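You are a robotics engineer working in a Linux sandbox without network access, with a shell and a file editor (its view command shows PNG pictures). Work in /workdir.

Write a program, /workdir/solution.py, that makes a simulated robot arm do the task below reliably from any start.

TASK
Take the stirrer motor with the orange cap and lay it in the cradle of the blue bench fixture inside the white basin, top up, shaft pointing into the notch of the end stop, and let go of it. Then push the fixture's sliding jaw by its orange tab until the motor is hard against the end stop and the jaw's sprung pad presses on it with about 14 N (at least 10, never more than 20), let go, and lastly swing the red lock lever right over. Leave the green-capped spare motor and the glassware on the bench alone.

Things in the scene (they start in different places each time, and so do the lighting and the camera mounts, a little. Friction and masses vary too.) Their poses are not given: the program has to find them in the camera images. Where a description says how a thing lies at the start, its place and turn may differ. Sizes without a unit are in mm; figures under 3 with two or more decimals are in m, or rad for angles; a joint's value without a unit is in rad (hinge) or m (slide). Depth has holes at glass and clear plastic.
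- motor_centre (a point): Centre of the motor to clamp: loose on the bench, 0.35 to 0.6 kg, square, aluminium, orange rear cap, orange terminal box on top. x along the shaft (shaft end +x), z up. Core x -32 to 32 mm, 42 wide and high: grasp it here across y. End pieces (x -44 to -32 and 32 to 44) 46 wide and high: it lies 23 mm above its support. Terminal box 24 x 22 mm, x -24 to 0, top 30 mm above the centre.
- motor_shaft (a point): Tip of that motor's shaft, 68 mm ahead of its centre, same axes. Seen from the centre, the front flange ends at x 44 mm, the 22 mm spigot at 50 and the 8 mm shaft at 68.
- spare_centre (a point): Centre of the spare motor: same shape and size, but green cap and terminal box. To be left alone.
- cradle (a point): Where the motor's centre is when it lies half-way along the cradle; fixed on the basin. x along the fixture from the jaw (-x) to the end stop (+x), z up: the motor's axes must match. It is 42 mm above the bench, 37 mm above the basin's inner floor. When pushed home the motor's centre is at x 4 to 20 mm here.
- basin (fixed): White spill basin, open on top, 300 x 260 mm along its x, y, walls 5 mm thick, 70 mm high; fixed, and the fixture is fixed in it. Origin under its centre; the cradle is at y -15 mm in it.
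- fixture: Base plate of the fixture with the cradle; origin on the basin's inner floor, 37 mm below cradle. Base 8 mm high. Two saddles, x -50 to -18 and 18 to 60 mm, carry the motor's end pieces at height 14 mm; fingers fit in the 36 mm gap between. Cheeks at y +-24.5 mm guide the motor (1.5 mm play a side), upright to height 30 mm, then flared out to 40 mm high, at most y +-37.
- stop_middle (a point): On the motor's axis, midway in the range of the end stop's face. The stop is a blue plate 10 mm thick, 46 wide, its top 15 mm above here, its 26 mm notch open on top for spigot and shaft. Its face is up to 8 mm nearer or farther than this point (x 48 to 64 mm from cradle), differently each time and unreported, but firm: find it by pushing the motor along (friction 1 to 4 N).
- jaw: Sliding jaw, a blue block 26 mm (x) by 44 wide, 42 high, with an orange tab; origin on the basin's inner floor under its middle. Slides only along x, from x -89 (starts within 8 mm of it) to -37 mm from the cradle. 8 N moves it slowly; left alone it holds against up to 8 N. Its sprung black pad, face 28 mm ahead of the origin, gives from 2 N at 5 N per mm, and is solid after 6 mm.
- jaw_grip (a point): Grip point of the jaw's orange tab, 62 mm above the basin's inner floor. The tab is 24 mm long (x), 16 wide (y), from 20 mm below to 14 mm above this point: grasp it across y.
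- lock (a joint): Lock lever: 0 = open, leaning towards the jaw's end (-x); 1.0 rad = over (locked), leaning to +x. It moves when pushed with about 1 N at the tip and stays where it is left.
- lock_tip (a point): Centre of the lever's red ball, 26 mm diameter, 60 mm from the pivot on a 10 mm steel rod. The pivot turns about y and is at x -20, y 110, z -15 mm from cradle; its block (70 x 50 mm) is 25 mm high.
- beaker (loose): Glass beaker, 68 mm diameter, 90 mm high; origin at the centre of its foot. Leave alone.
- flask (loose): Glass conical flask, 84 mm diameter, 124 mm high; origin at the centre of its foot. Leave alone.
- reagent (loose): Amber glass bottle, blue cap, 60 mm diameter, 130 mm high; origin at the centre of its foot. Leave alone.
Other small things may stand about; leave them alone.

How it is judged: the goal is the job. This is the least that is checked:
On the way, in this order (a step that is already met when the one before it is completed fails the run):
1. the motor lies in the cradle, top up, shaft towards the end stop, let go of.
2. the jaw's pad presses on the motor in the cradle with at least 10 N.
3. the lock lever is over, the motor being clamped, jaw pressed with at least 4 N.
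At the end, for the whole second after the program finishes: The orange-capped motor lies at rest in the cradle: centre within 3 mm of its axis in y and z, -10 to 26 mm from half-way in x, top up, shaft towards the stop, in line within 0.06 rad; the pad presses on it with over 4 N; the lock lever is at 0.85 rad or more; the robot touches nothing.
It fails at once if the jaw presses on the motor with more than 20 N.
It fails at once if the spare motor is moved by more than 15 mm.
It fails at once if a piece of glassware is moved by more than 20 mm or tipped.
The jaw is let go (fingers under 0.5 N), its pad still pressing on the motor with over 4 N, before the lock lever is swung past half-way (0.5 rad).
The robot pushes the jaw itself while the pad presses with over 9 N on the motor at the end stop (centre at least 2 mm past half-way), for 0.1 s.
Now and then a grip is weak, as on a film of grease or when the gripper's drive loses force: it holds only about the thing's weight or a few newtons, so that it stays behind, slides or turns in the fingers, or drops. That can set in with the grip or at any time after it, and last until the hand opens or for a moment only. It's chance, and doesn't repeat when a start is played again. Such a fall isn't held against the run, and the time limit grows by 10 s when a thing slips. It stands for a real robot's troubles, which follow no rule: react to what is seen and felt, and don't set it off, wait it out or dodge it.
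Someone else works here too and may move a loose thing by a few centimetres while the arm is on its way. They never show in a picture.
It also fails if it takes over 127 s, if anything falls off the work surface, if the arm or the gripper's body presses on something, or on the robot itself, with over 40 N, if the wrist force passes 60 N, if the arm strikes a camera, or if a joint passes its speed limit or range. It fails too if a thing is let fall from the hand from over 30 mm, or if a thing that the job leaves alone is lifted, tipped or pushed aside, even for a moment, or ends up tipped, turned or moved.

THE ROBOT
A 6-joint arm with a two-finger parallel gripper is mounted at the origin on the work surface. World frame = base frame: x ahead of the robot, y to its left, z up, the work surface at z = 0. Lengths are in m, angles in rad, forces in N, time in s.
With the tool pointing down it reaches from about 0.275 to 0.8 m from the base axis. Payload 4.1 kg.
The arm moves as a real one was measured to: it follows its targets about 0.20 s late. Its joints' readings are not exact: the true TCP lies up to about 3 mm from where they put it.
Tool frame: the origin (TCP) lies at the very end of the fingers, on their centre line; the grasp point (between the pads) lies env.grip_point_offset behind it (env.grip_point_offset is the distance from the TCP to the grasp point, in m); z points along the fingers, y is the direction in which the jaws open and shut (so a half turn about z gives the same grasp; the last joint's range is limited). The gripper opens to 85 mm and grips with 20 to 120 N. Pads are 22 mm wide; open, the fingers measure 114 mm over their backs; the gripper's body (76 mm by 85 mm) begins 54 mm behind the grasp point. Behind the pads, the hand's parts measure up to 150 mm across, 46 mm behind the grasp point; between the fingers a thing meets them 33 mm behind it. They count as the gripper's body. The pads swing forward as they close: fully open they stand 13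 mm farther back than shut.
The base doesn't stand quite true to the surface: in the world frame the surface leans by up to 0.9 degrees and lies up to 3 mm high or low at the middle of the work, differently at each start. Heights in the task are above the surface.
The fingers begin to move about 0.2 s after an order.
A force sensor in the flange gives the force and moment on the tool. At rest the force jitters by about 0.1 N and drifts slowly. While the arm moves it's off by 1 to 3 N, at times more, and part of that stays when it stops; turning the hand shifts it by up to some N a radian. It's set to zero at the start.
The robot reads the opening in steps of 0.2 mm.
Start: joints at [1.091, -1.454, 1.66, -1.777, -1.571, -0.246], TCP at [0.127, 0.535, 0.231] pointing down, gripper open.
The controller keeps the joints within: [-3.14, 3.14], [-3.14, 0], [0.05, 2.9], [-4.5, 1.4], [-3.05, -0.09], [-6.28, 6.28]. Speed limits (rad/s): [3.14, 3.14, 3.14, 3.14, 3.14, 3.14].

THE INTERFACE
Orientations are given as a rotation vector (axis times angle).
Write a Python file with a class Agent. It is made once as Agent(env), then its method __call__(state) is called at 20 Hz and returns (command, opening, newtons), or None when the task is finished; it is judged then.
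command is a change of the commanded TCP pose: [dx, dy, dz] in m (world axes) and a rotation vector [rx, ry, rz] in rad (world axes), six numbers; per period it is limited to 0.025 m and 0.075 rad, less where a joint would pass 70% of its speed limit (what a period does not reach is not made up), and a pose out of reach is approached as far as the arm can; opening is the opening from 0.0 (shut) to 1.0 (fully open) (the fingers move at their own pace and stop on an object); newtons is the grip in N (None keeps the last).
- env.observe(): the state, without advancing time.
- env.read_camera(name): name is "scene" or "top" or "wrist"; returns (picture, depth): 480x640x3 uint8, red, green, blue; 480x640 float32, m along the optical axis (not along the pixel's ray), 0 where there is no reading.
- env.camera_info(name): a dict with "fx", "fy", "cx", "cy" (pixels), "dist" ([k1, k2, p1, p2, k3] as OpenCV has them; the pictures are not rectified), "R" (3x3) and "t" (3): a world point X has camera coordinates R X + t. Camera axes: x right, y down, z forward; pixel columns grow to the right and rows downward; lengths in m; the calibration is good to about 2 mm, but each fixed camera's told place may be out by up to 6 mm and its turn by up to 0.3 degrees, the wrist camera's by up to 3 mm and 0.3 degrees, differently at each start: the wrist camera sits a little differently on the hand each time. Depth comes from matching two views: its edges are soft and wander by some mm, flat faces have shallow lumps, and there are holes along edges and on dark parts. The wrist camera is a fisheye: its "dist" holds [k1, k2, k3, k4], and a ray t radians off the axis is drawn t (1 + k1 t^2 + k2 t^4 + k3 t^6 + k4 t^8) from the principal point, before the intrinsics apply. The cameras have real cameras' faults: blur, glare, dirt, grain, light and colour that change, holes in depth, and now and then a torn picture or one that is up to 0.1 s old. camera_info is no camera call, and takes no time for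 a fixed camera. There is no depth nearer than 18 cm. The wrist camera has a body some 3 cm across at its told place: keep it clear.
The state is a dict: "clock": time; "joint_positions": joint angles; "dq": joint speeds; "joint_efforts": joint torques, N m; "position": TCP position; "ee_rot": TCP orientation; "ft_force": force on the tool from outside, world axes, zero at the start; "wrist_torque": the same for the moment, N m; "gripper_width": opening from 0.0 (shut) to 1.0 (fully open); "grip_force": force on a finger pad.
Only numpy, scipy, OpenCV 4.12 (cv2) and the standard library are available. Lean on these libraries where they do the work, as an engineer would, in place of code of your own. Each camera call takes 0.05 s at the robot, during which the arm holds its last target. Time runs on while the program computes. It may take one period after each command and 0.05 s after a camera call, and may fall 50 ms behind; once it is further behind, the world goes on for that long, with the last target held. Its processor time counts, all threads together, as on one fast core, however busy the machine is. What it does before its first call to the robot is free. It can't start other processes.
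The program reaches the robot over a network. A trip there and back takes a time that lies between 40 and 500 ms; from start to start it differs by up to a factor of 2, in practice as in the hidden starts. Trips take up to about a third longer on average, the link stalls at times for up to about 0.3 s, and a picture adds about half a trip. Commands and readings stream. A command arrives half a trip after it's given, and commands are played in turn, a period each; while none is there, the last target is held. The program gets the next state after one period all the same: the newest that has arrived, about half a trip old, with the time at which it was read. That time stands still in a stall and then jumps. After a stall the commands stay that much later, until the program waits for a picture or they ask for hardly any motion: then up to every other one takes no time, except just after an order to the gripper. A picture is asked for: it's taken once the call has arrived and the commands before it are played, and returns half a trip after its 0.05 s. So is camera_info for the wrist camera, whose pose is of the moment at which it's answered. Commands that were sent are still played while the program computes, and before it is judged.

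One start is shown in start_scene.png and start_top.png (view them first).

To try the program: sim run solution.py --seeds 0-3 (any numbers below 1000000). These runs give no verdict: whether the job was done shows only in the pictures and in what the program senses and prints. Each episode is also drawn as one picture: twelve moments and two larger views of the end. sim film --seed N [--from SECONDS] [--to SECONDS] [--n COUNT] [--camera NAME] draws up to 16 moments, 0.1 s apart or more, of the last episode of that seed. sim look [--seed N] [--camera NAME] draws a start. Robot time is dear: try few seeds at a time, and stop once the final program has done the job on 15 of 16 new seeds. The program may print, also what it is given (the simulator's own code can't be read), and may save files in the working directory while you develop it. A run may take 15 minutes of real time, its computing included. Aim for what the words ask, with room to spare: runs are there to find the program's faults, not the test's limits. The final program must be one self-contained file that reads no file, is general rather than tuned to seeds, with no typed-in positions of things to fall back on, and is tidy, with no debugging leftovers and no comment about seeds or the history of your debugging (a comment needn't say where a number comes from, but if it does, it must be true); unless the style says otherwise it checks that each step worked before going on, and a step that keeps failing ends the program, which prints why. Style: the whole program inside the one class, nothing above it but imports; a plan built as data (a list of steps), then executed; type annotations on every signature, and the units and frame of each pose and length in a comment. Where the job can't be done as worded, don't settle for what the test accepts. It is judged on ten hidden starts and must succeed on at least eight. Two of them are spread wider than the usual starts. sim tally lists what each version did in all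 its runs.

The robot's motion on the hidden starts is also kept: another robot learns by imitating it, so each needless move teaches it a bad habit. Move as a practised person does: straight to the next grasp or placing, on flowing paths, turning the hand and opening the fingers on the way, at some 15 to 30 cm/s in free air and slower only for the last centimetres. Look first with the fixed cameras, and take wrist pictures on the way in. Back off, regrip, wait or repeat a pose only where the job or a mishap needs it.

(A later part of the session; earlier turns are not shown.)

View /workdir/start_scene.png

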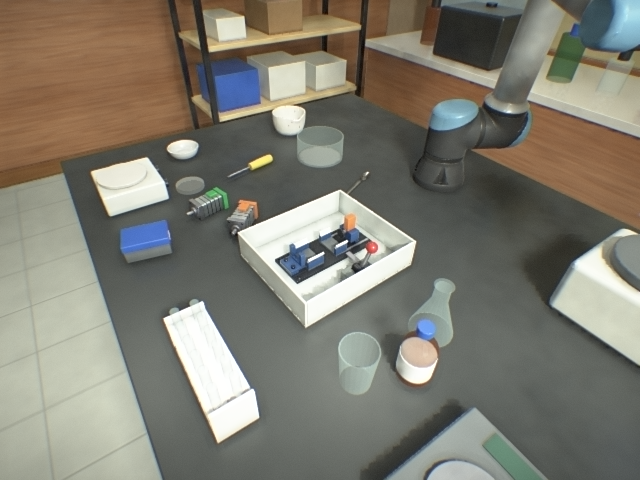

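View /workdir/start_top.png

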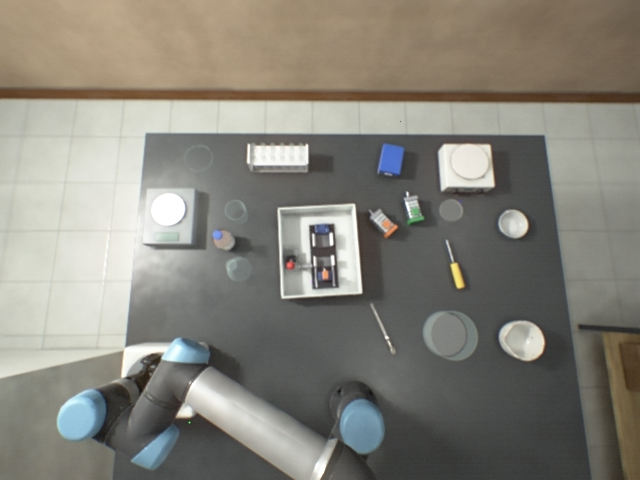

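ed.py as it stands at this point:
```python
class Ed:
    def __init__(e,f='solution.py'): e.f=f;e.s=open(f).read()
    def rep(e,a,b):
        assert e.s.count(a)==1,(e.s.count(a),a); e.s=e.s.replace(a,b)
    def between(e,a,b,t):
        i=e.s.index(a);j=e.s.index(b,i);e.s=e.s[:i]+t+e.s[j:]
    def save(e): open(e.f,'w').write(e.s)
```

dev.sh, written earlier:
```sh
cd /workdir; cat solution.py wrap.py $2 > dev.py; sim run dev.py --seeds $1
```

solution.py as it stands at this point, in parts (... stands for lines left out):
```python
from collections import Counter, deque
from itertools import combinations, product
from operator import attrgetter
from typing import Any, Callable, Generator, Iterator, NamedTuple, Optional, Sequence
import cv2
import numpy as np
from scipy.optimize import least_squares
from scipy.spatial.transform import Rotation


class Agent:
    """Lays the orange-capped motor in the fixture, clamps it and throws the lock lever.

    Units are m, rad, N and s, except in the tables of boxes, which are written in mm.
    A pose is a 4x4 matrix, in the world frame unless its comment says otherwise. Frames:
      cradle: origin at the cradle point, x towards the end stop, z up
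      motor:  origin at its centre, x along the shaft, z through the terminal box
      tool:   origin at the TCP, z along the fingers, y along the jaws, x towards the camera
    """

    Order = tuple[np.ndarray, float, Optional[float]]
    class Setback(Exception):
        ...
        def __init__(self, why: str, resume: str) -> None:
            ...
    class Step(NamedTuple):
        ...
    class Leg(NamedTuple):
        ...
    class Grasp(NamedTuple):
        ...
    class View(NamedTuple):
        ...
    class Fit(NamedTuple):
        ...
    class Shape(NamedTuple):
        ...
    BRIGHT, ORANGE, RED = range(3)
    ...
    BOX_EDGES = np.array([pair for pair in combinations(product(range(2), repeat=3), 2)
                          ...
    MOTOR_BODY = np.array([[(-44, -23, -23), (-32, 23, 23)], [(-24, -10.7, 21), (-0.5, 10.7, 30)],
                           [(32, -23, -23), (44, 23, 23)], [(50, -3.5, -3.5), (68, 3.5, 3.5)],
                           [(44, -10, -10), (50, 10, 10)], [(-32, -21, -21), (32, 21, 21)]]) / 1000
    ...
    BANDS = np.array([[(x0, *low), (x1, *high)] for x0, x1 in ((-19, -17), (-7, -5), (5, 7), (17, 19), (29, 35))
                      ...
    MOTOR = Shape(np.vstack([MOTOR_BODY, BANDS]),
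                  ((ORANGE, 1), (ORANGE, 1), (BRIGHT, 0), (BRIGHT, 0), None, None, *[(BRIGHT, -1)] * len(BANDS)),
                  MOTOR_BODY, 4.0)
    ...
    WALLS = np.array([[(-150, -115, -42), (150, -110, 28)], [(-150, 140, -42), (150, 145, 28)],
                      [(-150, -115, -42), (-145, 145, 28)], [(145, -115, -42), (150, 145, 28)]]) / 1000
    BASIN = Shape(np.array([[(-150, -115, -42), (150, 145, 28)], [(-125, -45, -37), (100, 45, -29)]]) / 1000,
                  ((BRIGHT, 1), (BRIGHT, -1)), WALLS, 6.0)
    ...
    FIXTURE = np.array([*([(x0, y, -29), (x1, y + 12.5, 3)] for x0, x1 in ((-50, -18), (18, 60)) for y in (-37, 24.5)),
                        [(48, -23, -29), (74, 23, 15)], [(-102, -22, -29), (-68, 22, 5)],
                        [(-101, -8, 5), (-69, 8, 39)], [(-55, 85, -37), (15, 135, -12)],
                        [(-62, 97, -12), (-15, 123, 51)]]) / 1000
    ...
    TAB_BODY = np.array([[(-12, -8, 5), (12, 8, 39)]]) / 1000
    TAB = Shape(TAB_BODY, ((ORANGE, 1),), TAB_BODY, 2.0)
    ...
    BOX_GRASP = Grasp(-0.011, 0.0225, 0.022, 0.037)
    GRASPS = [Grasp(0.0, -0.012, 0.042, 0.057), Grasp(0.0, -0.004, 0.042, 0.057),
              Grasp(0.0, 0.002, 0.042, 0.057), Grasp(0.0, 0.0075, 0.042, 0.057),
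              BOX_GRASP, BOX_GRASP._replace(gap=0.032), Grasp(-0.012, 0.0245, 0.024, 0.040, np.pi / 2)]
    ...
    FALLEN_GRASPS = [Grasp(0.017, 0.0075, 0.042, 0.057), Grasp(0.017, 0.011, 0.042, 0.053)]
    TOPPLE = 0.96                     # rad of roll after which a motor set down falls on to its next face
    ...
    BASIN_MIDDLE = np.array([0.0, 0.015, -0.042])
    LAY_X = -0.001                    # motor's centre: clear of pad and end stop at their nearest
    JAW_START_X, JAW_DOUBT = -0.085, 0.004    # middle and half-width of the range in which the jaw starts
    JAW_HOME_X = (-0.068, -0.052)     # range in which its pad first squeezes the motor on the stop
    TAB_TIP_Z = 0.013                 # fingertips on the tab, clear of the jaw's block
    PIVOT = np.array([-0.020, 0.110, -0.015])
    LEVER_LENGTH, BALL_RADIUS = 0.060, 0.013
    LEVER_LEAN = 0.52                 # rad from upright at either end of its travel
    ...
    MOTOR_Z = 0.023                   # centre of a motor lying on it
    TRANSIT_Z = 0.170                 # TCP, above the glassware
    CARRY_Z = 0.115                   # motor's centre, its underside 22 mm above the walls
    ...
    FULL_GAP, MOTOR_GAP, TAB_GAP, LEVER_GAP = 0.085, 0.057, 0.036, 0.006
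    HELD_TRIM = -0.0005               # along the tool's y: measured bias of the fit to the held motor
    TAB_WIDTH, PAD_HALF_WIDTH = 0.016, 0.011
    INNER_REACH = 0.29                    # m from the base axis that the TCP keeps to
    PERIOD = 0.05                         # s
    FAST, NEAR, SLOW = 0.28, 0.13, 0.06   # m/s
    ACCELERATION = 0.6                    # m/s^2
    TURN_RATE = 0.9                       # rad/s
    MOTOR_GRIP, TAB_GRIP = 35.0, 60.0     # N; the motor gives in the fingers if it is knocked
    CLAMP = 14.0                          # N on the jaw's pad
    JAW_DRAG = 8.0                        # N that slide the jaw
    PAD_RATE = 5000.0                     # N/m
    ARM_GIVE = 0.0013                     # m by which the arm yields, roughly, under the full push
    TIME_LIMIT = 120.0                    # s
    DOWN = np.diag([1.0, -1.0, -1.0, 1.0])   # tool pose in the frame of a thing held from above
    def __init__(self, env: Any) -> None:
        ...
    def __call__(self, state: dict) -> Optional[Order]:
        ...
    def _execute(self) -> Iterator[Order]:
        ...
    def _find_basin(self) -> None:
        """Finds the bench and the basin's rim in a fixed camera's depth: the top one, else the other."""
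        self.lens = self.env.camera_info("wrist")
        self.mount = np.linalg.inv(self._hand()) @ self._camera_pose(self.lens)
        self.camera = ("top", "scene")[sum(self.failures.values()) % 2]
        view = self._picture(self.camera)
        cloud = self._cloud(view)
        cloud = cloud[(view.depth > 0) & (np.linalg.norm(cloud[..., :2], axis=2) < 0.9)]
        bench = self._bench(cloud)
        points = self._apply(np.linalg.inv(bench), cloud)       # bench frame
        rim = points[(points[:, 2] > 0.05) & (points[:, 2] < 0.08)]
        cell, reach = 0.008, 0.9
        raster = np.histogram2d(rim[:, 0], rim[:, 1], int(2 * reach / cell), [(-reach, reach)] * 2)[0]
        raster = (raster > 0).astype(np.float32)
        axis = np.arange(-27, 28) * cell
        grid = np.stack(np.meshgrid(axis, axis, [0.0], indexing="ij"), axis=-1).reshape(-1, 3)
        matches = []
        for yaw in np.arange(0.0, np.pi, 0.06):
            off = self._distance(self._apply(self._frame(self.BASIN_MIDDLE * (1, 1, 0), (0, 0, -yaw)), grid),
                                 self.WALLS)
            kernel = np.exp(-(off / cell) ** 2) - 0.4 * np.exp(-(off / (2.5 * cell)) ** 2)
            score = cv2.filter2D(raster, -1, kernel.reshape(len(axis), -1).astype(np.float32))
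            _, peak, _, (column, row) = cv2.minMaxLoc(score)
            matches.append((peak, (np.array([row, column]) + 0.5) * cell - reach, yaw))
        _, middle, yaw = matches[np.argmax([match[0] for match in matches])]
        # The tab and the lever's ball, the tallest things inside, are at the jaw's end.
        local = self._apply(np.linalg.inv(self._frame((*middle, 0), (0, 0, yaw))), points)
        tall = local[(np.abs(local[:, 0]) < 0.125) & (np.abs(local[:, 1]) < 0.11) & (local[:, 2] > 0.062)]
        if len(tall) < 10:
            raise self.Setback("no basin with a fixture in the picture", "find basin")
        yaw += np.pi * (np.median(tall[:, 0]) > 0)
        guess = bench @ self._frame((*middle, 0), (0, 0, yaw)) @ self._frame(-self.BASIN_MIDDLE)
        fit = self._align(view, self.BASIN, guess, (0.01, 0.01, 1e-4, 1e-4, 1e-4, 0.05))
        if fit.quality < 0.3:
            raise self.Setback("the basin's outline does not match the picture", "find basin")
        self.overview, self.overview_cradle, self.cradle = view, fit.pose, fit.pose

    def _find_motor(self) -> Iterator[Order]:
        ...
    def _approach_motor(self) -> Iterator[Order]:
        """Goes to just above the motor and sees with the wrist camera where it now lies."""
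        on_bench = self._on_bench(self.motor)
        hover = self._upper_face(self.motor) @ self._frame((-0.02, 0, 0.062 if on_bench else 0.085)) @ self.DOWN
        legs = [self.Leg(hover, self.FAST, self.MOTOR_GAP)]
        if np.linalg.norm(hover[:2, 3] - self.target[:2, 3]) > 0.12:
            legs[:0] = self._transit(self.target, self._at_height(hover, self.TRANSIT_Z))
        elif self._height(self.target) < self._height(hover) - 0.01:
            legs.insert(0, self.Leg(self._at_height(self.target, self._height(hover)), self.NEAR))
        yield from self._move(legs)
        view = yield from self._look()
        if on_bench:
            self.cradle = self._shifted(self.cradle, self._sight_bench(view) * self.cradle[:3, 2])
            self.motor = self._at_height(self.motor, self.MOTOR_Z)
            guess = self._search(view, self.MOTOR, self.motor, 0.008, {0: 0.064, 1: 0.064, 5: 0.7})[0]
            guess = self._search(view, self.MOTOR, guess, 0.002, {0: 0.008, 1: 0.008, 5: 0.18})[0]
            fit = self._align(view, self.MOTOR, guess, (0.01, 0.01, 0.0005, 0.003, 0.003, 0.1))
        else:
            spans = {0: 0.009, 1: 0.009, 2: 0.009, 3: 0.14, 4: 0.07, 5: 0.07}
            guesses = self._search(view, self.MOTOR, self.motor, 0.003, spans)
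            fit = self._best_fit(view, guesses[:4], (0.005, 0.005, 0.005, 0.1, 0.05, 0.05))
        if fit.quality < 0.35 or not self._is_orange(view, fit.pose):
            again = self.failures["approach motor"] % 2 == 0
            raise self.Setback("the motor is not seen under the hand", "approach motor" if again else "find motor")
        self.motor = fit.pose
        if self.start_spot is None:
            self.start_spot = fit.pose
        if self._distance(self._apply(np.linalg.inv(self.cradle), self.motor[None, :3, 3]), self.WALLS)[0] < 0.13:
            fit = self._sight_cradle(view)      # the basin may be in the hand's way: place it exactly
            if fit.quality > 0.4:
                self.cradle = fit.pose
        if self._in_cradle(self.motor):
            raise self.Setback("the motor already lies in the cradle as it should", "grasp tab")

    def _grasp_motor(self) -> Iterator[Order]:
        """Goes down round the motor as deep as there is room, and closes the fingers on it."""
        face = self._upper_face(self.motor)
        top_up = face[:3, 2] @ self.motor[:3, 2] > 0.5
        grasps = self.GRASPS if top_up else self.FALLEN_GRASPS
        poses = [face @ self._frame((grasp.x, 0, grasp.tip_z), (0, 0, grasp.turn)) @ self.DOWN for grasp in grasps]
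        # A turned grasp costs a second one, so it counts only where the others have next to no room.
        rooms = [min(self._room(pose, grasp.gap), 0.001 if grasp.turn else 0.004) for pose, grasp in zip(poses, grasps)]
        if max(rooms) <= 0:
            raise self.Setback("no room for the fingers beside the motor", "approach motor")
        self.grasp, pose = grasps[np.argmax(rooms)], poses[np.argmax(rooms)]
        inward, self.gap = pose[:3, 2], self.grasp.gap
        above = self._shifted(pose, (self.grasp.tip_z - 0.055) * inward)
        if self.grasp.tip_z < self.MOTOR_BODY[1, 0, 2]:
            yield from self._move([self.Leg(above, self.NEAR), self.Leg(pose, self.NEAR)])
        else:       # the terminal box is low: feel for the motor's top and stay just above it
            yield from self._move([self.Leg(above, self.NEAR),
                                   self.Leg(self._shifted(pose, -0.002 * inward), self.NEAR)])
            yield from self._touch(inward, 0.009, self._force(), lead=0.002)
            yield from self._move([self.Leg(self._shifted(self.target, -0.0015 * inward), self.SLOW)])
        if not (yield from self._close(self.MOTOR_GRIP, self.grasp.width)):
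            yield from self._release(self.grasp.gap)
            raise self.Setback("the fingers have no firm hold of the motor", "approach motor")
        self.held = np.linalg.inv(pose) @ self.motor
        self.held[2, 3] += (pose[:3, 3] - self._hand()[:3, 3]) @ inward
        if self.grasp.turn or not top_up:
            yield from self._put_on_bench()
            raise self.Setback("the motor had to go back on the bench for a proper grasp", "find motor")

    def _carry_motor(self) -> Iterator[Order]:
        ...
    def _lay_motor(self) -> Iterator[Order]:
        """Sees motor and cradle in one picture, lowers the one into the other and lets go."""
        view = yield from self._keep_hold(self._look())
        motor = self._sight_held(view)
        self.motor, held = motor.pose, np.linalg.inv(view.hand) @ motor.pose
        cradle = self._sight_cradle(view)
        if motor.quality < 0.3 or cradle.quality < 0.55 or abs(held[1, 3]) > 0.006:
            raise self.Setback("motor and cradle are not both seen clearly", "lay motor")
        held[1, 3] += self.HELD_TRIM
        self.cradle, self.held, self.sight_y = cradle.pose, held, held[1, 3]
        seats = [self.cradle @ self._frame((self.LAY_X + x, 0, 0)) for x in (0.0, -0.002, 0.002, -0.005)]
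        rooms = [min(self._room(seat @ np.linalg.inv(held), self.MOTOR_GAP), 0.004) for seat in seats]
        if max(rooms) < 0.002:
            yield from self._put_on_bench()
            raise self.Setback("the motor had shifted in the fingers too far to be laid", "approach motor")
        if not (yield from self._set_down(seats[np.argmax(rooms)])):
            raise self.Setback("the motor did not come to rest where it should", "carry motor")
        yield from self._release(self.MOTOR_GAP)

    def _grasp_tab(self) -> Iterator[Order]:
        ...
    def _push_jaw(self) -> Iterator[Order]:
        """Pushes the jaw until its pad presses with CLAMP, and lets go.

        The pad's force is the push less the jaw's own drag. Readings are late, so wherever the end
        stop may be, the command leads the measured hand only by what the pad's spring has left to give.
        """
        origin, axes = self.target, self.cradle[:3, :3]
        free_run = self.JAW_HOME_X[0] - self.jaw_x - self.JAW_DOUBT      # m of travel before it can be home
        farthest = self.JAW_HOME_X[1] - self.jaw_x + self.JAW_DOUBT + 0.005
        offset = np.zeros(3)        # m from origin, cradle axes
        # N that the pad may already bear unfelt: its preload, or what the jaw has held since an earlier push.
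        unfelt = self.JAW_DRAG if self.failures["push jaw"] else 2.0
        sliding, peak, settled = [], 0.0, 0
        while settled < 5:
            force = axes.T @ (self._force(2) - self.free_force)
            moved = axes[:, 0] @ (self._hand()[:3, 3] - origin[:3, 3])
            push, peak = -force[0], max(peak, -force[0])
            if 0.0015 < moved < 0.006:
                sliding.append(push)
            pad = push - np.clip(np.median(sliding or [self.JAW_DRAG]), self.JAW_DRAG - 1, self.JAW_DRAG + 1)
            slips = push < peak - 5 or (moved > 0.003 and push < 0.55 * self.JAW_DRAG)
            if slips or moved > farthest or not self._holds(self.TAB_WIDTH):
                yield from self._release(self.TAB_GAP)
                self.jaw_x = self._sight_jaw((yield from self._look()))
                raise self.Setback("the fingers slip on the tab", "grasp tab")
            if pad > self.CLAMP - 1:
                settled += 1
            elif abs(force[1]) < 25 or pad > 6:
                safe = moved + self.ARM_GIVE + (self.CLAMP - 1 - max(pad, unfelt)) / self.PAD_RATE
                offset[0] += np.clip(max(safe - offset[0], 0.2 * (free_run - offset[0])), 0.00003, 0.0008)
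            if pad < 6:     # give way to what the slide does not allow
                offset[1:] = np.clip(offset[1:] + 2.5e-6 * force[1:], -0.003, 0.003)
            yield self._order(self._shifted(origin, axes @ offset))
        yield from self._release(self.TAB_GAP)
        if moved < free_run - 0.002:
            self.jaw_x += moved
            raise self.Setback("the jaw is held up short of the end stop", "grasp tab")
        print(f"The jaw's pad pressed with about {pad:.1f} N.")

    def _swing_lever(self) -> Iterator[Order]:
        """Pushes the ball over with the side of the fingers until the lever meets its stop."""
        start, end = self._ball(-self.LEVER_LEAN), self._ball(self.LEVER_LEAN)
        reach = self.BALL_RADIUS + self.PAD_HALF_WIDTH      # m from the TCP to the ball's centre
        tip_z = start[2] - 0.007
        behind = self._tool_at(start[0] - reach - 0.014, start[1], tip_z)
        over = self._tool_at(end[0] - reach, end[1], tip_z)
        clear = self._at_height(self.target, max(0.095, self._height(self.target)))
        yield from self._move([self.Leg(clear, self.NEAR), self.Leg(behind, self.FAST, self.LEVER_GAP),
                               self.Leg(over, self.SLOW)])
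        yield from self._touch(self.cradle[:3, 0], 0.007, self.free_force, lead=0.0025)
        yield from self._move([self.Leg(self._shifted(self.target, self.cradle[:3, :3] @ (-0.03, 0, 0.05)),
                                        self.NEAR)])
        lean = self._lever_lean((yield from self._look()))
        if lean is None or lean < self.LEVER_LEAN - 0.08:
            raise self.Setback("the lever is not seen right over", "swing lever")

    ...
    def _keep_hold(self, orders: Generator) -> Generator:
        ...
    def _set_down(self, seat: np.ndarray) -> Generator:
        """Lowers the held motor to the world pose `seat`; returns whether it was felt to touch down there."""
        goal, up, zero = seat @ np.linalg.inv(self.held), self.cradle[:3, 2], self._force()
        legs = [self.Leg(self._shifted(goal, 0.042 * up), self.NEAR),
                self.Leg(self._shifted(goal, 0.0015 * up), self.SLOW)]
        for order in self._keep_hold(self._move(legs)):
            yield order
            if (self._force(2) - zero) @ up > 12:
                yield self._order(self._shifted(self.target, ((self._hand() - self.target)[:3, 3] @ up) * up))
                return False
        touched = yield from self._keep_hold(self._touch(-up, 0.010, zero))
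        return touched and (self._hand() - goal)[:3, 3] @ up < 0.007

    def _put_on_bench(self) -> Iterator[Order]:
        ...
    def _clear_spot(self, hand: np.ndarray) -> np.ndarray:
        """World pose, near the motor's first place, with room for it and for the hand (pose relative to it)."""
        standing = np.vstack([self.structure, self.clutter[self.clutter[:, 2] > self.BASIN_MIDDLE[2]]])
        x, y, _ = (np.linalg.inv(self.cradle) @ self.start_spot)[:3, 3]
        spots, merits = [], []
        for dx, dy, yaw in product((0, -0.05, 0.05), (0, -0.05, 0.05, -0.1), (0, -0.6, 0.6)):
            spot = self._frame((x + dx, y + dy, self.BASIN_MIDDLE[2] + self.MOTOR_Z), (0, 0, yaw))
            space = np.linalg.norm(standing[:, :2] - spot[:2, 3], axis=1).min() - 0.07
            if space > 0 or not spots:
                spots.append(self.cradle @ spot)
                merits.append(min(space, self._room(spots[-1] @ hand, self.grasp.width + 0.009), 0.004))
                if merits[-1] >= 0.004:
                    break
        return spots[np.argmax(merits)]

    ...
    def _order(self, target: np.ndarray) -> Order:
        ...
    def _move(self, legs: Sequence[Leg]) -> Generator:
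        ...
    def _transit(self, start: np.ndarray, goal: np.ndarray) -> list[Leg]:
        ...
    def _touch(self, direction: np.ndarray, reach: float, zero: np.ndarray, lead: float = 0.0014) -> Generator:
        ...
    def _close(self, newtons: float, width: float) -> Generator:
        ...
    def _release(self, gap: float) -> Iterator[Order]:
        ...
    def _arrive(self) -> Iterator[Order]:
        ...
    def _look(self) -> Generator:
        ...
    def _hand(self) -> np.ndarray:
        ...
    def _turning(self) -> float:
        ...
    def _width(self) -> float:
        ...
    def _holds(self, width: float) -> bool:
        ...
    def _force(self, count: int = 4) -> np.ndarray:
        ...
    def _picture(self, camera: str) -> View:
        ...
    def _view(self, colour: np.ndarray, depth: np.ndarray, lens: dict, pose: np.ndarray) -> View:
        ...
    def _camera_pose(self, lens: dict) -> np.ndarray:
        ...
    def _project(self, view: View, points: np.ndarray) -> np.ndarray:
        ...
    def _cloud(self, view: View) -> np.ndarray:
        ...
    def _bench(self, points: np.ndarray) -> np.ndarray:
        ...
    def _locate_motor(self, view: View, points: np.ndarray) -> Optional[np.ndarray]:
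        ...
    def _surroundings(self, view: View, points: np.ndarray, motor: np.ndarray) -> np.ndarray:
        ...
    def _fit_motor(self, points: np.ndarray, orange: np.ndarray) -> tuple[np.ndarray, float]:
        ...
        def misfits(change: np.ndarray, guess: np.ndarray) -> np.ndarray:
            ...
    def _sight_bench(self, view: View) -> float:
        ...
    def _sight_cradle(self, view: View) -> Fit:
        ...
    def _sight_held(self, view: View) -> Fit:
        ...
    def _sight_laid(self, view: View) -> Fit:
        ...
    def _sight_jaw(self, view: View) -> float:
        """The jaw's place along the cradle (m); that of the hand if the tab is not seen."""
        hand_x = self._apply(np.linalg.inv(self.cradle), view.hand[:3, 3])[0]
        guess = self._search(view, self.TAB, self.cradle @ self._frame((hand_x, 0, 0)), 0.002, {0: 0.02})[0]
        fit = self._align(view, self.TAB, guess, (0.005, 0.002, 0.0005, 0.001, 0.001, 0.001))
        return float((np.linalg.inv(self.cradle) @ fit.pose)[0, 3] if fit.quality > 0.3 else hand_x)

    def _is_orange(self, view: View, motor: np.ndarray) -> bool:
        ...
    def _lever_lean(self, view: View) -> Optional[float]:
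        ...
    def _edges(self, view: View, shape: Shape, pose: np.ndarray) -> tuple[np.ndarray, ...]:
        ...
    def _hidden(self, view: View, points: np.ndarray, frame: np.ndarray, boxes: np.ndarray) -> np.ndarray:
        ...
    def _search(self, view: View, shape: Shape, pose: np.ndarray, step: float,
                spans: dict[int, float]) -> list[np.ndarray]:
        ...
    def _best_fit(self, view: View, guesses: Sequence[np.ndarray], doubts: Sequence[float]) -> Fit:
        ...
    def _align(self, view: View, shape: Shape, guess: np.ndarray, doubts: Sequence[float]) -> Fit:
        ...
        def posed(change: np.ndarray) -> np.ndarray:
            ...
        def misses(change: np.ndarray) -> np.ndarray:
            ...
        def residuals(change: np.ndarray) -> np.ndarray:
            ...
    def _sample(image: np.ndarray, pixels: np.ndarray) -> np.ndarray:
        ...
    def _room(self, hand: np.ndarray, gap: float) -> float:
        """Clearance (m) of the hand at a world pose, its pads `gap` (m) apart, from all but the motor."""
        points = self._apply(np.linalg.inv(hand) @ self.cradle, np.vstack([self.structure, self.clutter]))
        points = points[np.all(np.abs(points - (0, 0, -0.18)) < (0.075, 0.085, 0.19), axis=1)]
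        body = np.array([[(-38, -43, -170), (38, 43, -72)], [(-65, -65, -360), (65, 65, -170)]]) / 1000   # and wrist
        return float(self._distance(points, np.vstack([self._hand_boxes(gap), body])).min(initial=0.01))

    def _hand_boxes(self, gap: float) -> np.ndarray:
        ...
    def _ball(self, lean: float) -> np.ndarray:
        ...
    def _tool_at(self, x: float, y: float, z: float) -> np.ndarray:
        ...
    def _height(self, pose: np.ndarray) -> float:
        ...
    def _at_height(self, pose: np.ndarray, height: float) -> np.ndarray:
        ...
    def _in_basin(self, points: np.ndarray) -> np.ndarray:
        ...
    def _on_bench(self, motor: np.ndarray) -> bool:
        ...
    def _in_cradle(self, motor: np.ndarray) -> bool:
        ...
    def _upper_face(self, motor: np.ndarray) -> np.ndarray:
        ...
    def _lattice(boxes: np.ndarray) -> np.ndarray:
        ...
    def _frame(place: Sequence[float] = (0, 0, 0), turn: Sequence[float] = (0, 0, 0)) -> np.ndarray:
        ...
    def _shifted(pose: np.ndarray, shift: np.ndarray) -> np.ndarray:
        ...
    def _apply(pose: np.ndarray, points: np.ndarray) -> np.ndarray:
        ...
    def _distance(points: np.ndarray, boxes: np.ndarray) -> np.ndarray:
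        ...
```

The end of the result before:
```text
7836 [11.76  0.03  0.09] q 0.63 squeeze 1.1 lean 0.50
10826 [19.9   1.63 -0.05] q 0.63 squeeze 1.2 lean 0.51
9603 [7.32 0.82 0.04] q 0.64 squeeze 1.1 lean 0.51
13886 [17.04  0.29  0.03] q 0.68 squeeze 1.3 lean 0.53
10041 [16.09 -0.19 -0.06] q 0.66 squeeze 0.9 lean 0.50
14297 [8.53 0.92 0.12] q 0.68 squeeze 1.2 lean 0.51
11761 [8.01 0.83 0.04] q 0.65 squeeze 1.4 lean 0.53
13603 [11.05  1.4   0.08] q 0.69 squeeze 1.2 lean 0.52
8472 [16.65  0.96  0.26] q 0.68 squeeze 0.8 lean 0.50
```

```bash
cd /workdir; python3 - <<'E'
from ed import Ed
e=Ed()
e.rep("push < 0.55 * self.JAW_DRAG)","push < 0.7 * self.JAW_DRAG)")
e.rep("            if slips or moved > farthest or not self._holds(self.TAB_WIDTH):","            if slips or moved > farthest or self.state[\"clock\"] > deadline or not self._holds(self.TAB_WIDTH):")
e.rep('"the fingers slip on the tab"','"the jaw does not follow the fingers"')
e.rep("        sliding, peak, settled = [], 0.0, 0\n","        sliding, peak, settled, deadline = [], 0.0, 0, self.state[\"clock\"] + 30.0\n")
e.rep("self.JAW_DOUBT + 0.005\n","self.JAW_DOUBT + 0.005    # m of travel at the most\n")
e.rep("self.cradle @ self._frame((hand_x, 0, 0)), 0.002, {0: 0.02})[0]","self.cradle @ self._frame((hand_x - 0.012, 0, 0)), 0.002, {0: 0.02})[0]")
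e.rep("        hover = self._upper_face","        # m, motor frame: a little behind it, so that the fingers do not hide it from the camera.\n        hover = self._upper_face")
e.rep("        above = self._shifted(pose, (self.grasp.tip_z - 0.055) * inward)\n","        above = self._shifted(pose, (self.grasp.tip_z - 0.055) * inward)    # fingertips 0.055 m over its centre\n")
e.rep("        seats = [self.cradle","        # Motor poses along the cradle (m), of which one should leave the fingers room between the saddles.\n        seats = [self.cradle")
e.rep("        tip_z = start[2] - 0.007\n","        tip_z = start[2] - 0.007                            # m, cradle frame: just below the ball's centre\n")
e.rep("max(0.095, self._height(self.target)))\n","max(0.095, self._height(self.target)))     # m: above the tab\n")
e.rep("        legs = [self.Leg(self._shifted(goal, 0.042 * up), self.NEAR),\n","        legs = [self.Leg(self._shifted(goal, 0.042 * up), self.NEAR),       # m: still above the end stop\n")
e.rep("        cell, reach = 0.008, 0.9\n","        cell, reach = 0.008, 0.9                                # m: the raster's cell and half-width\n")
e.rep("        rim = points[(points[:, 2] > 0.05) & (points[:, 2] < 0.08)]\n","        rim = points[(points[:, 2] > 0.05) & (points[:, 2] < 0.08)]     # m: about as high as the walls\n")
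e.rep("        x, y, _ = (np.linalg.inv(self.cradle) @ self.start_spot)[:3, 3]\n","        x, y, _ = (np.linalg.inv(self.cradle) @ self.start_spot)[:3, 3]     # m, cradle frame\n")
e.rep("(65, 65, -170)]]) / 1000   # and wrist","(65, 65, -170)]]) / 1000")
e.rep("        body = np.array([[(-38","        # Tool frame: the gripper's body and the arm's wrist.\n        body = np.array([[(-38")
e.rep("    Units are m, rad, N and s, except in the tables of boxes, which are written in mm.\n","    Units are m, rad, N and s throughout, except in the tables of boxes, which are written in mm.\n")
e.save()
E
awk 'length>120' solution.py; for s in 14 19 23 32 45 54; do bash dev.sh $s | grep -v 'run$\|drawn'; done
```

```text
seed 14: ran (27.17 s, 0.59 s of it while the program computed)
  peaks (forces smoothed over 0.04 s; joint_speed as a share of its limit): {'wrist_N': 24.41, 'joint_speed': 0.32}
  printed:
    tag 10948
    The jaw's pad pressed with about 13.4 N.
    Done after 25.8 s.
seed 19: ran (27.32 s, 0.87 s of it while the program computed)
  peaks (forces smoothed over 0.04 s; joint_speed as a share of its limit): {'wrist_N': 24.81, 'joint_speed': 0.33}
  printed:
    tag 11743
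    The jaw's pad pressed with about 13.4 N.
    Done after 25.9 s.
seed 23: ran (28.97 s, 0.7 s of it while the program computed)
  peaks (forces smoothed over 0.04 s; joint_speed as a share of its limit): {'wrist_N': 25.51, 'joint_speed': 0.23}; upsets: ['motor was moved 27 mm at 3.5 s']
  printed:
    tag 11301
    The jaw's pad pressed with about 13.3 N.
    Done after 27.6 s.
seed 32: ran (30.3 s, 0.72 s of it while the program computed)
  peaks (forces smoothed over 0.04 s; joint_speed as a share of its limit): {'wrist_N': 25.58, 'joint_speed': 0.29}
  printed:
    tag 14161
    The jaw's pad pressed with about 13.6 N.
    Done after 28.8 s.
seed 45: ran (30.52 s, 0.85 s of it while the program computed)
  peaks (forces smoothed over 0.04 s; joint_speed as a share of its limit): {'wrist_N': 25.41, 'joint_speed': 0.23}
  printed:
    tag 13390
    The jaw's pad pressed with about 13.6 N.
    Done after 29.1 s.
seed 54: ran (26.07 s, 0.69 s of it while the program computed)
  peaks (forces smoothed over 0.04 s; joint_speed as a share of its limit): {'wrist_N': 26.63, 'joint_speed': 0.27}; upsets: ['motor was moved 30 mm at 4.4 s']
  printed:
    tag 12488
    The jaw's pad pressed with about 13.5 N.
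    Done after 24.6 s.
```

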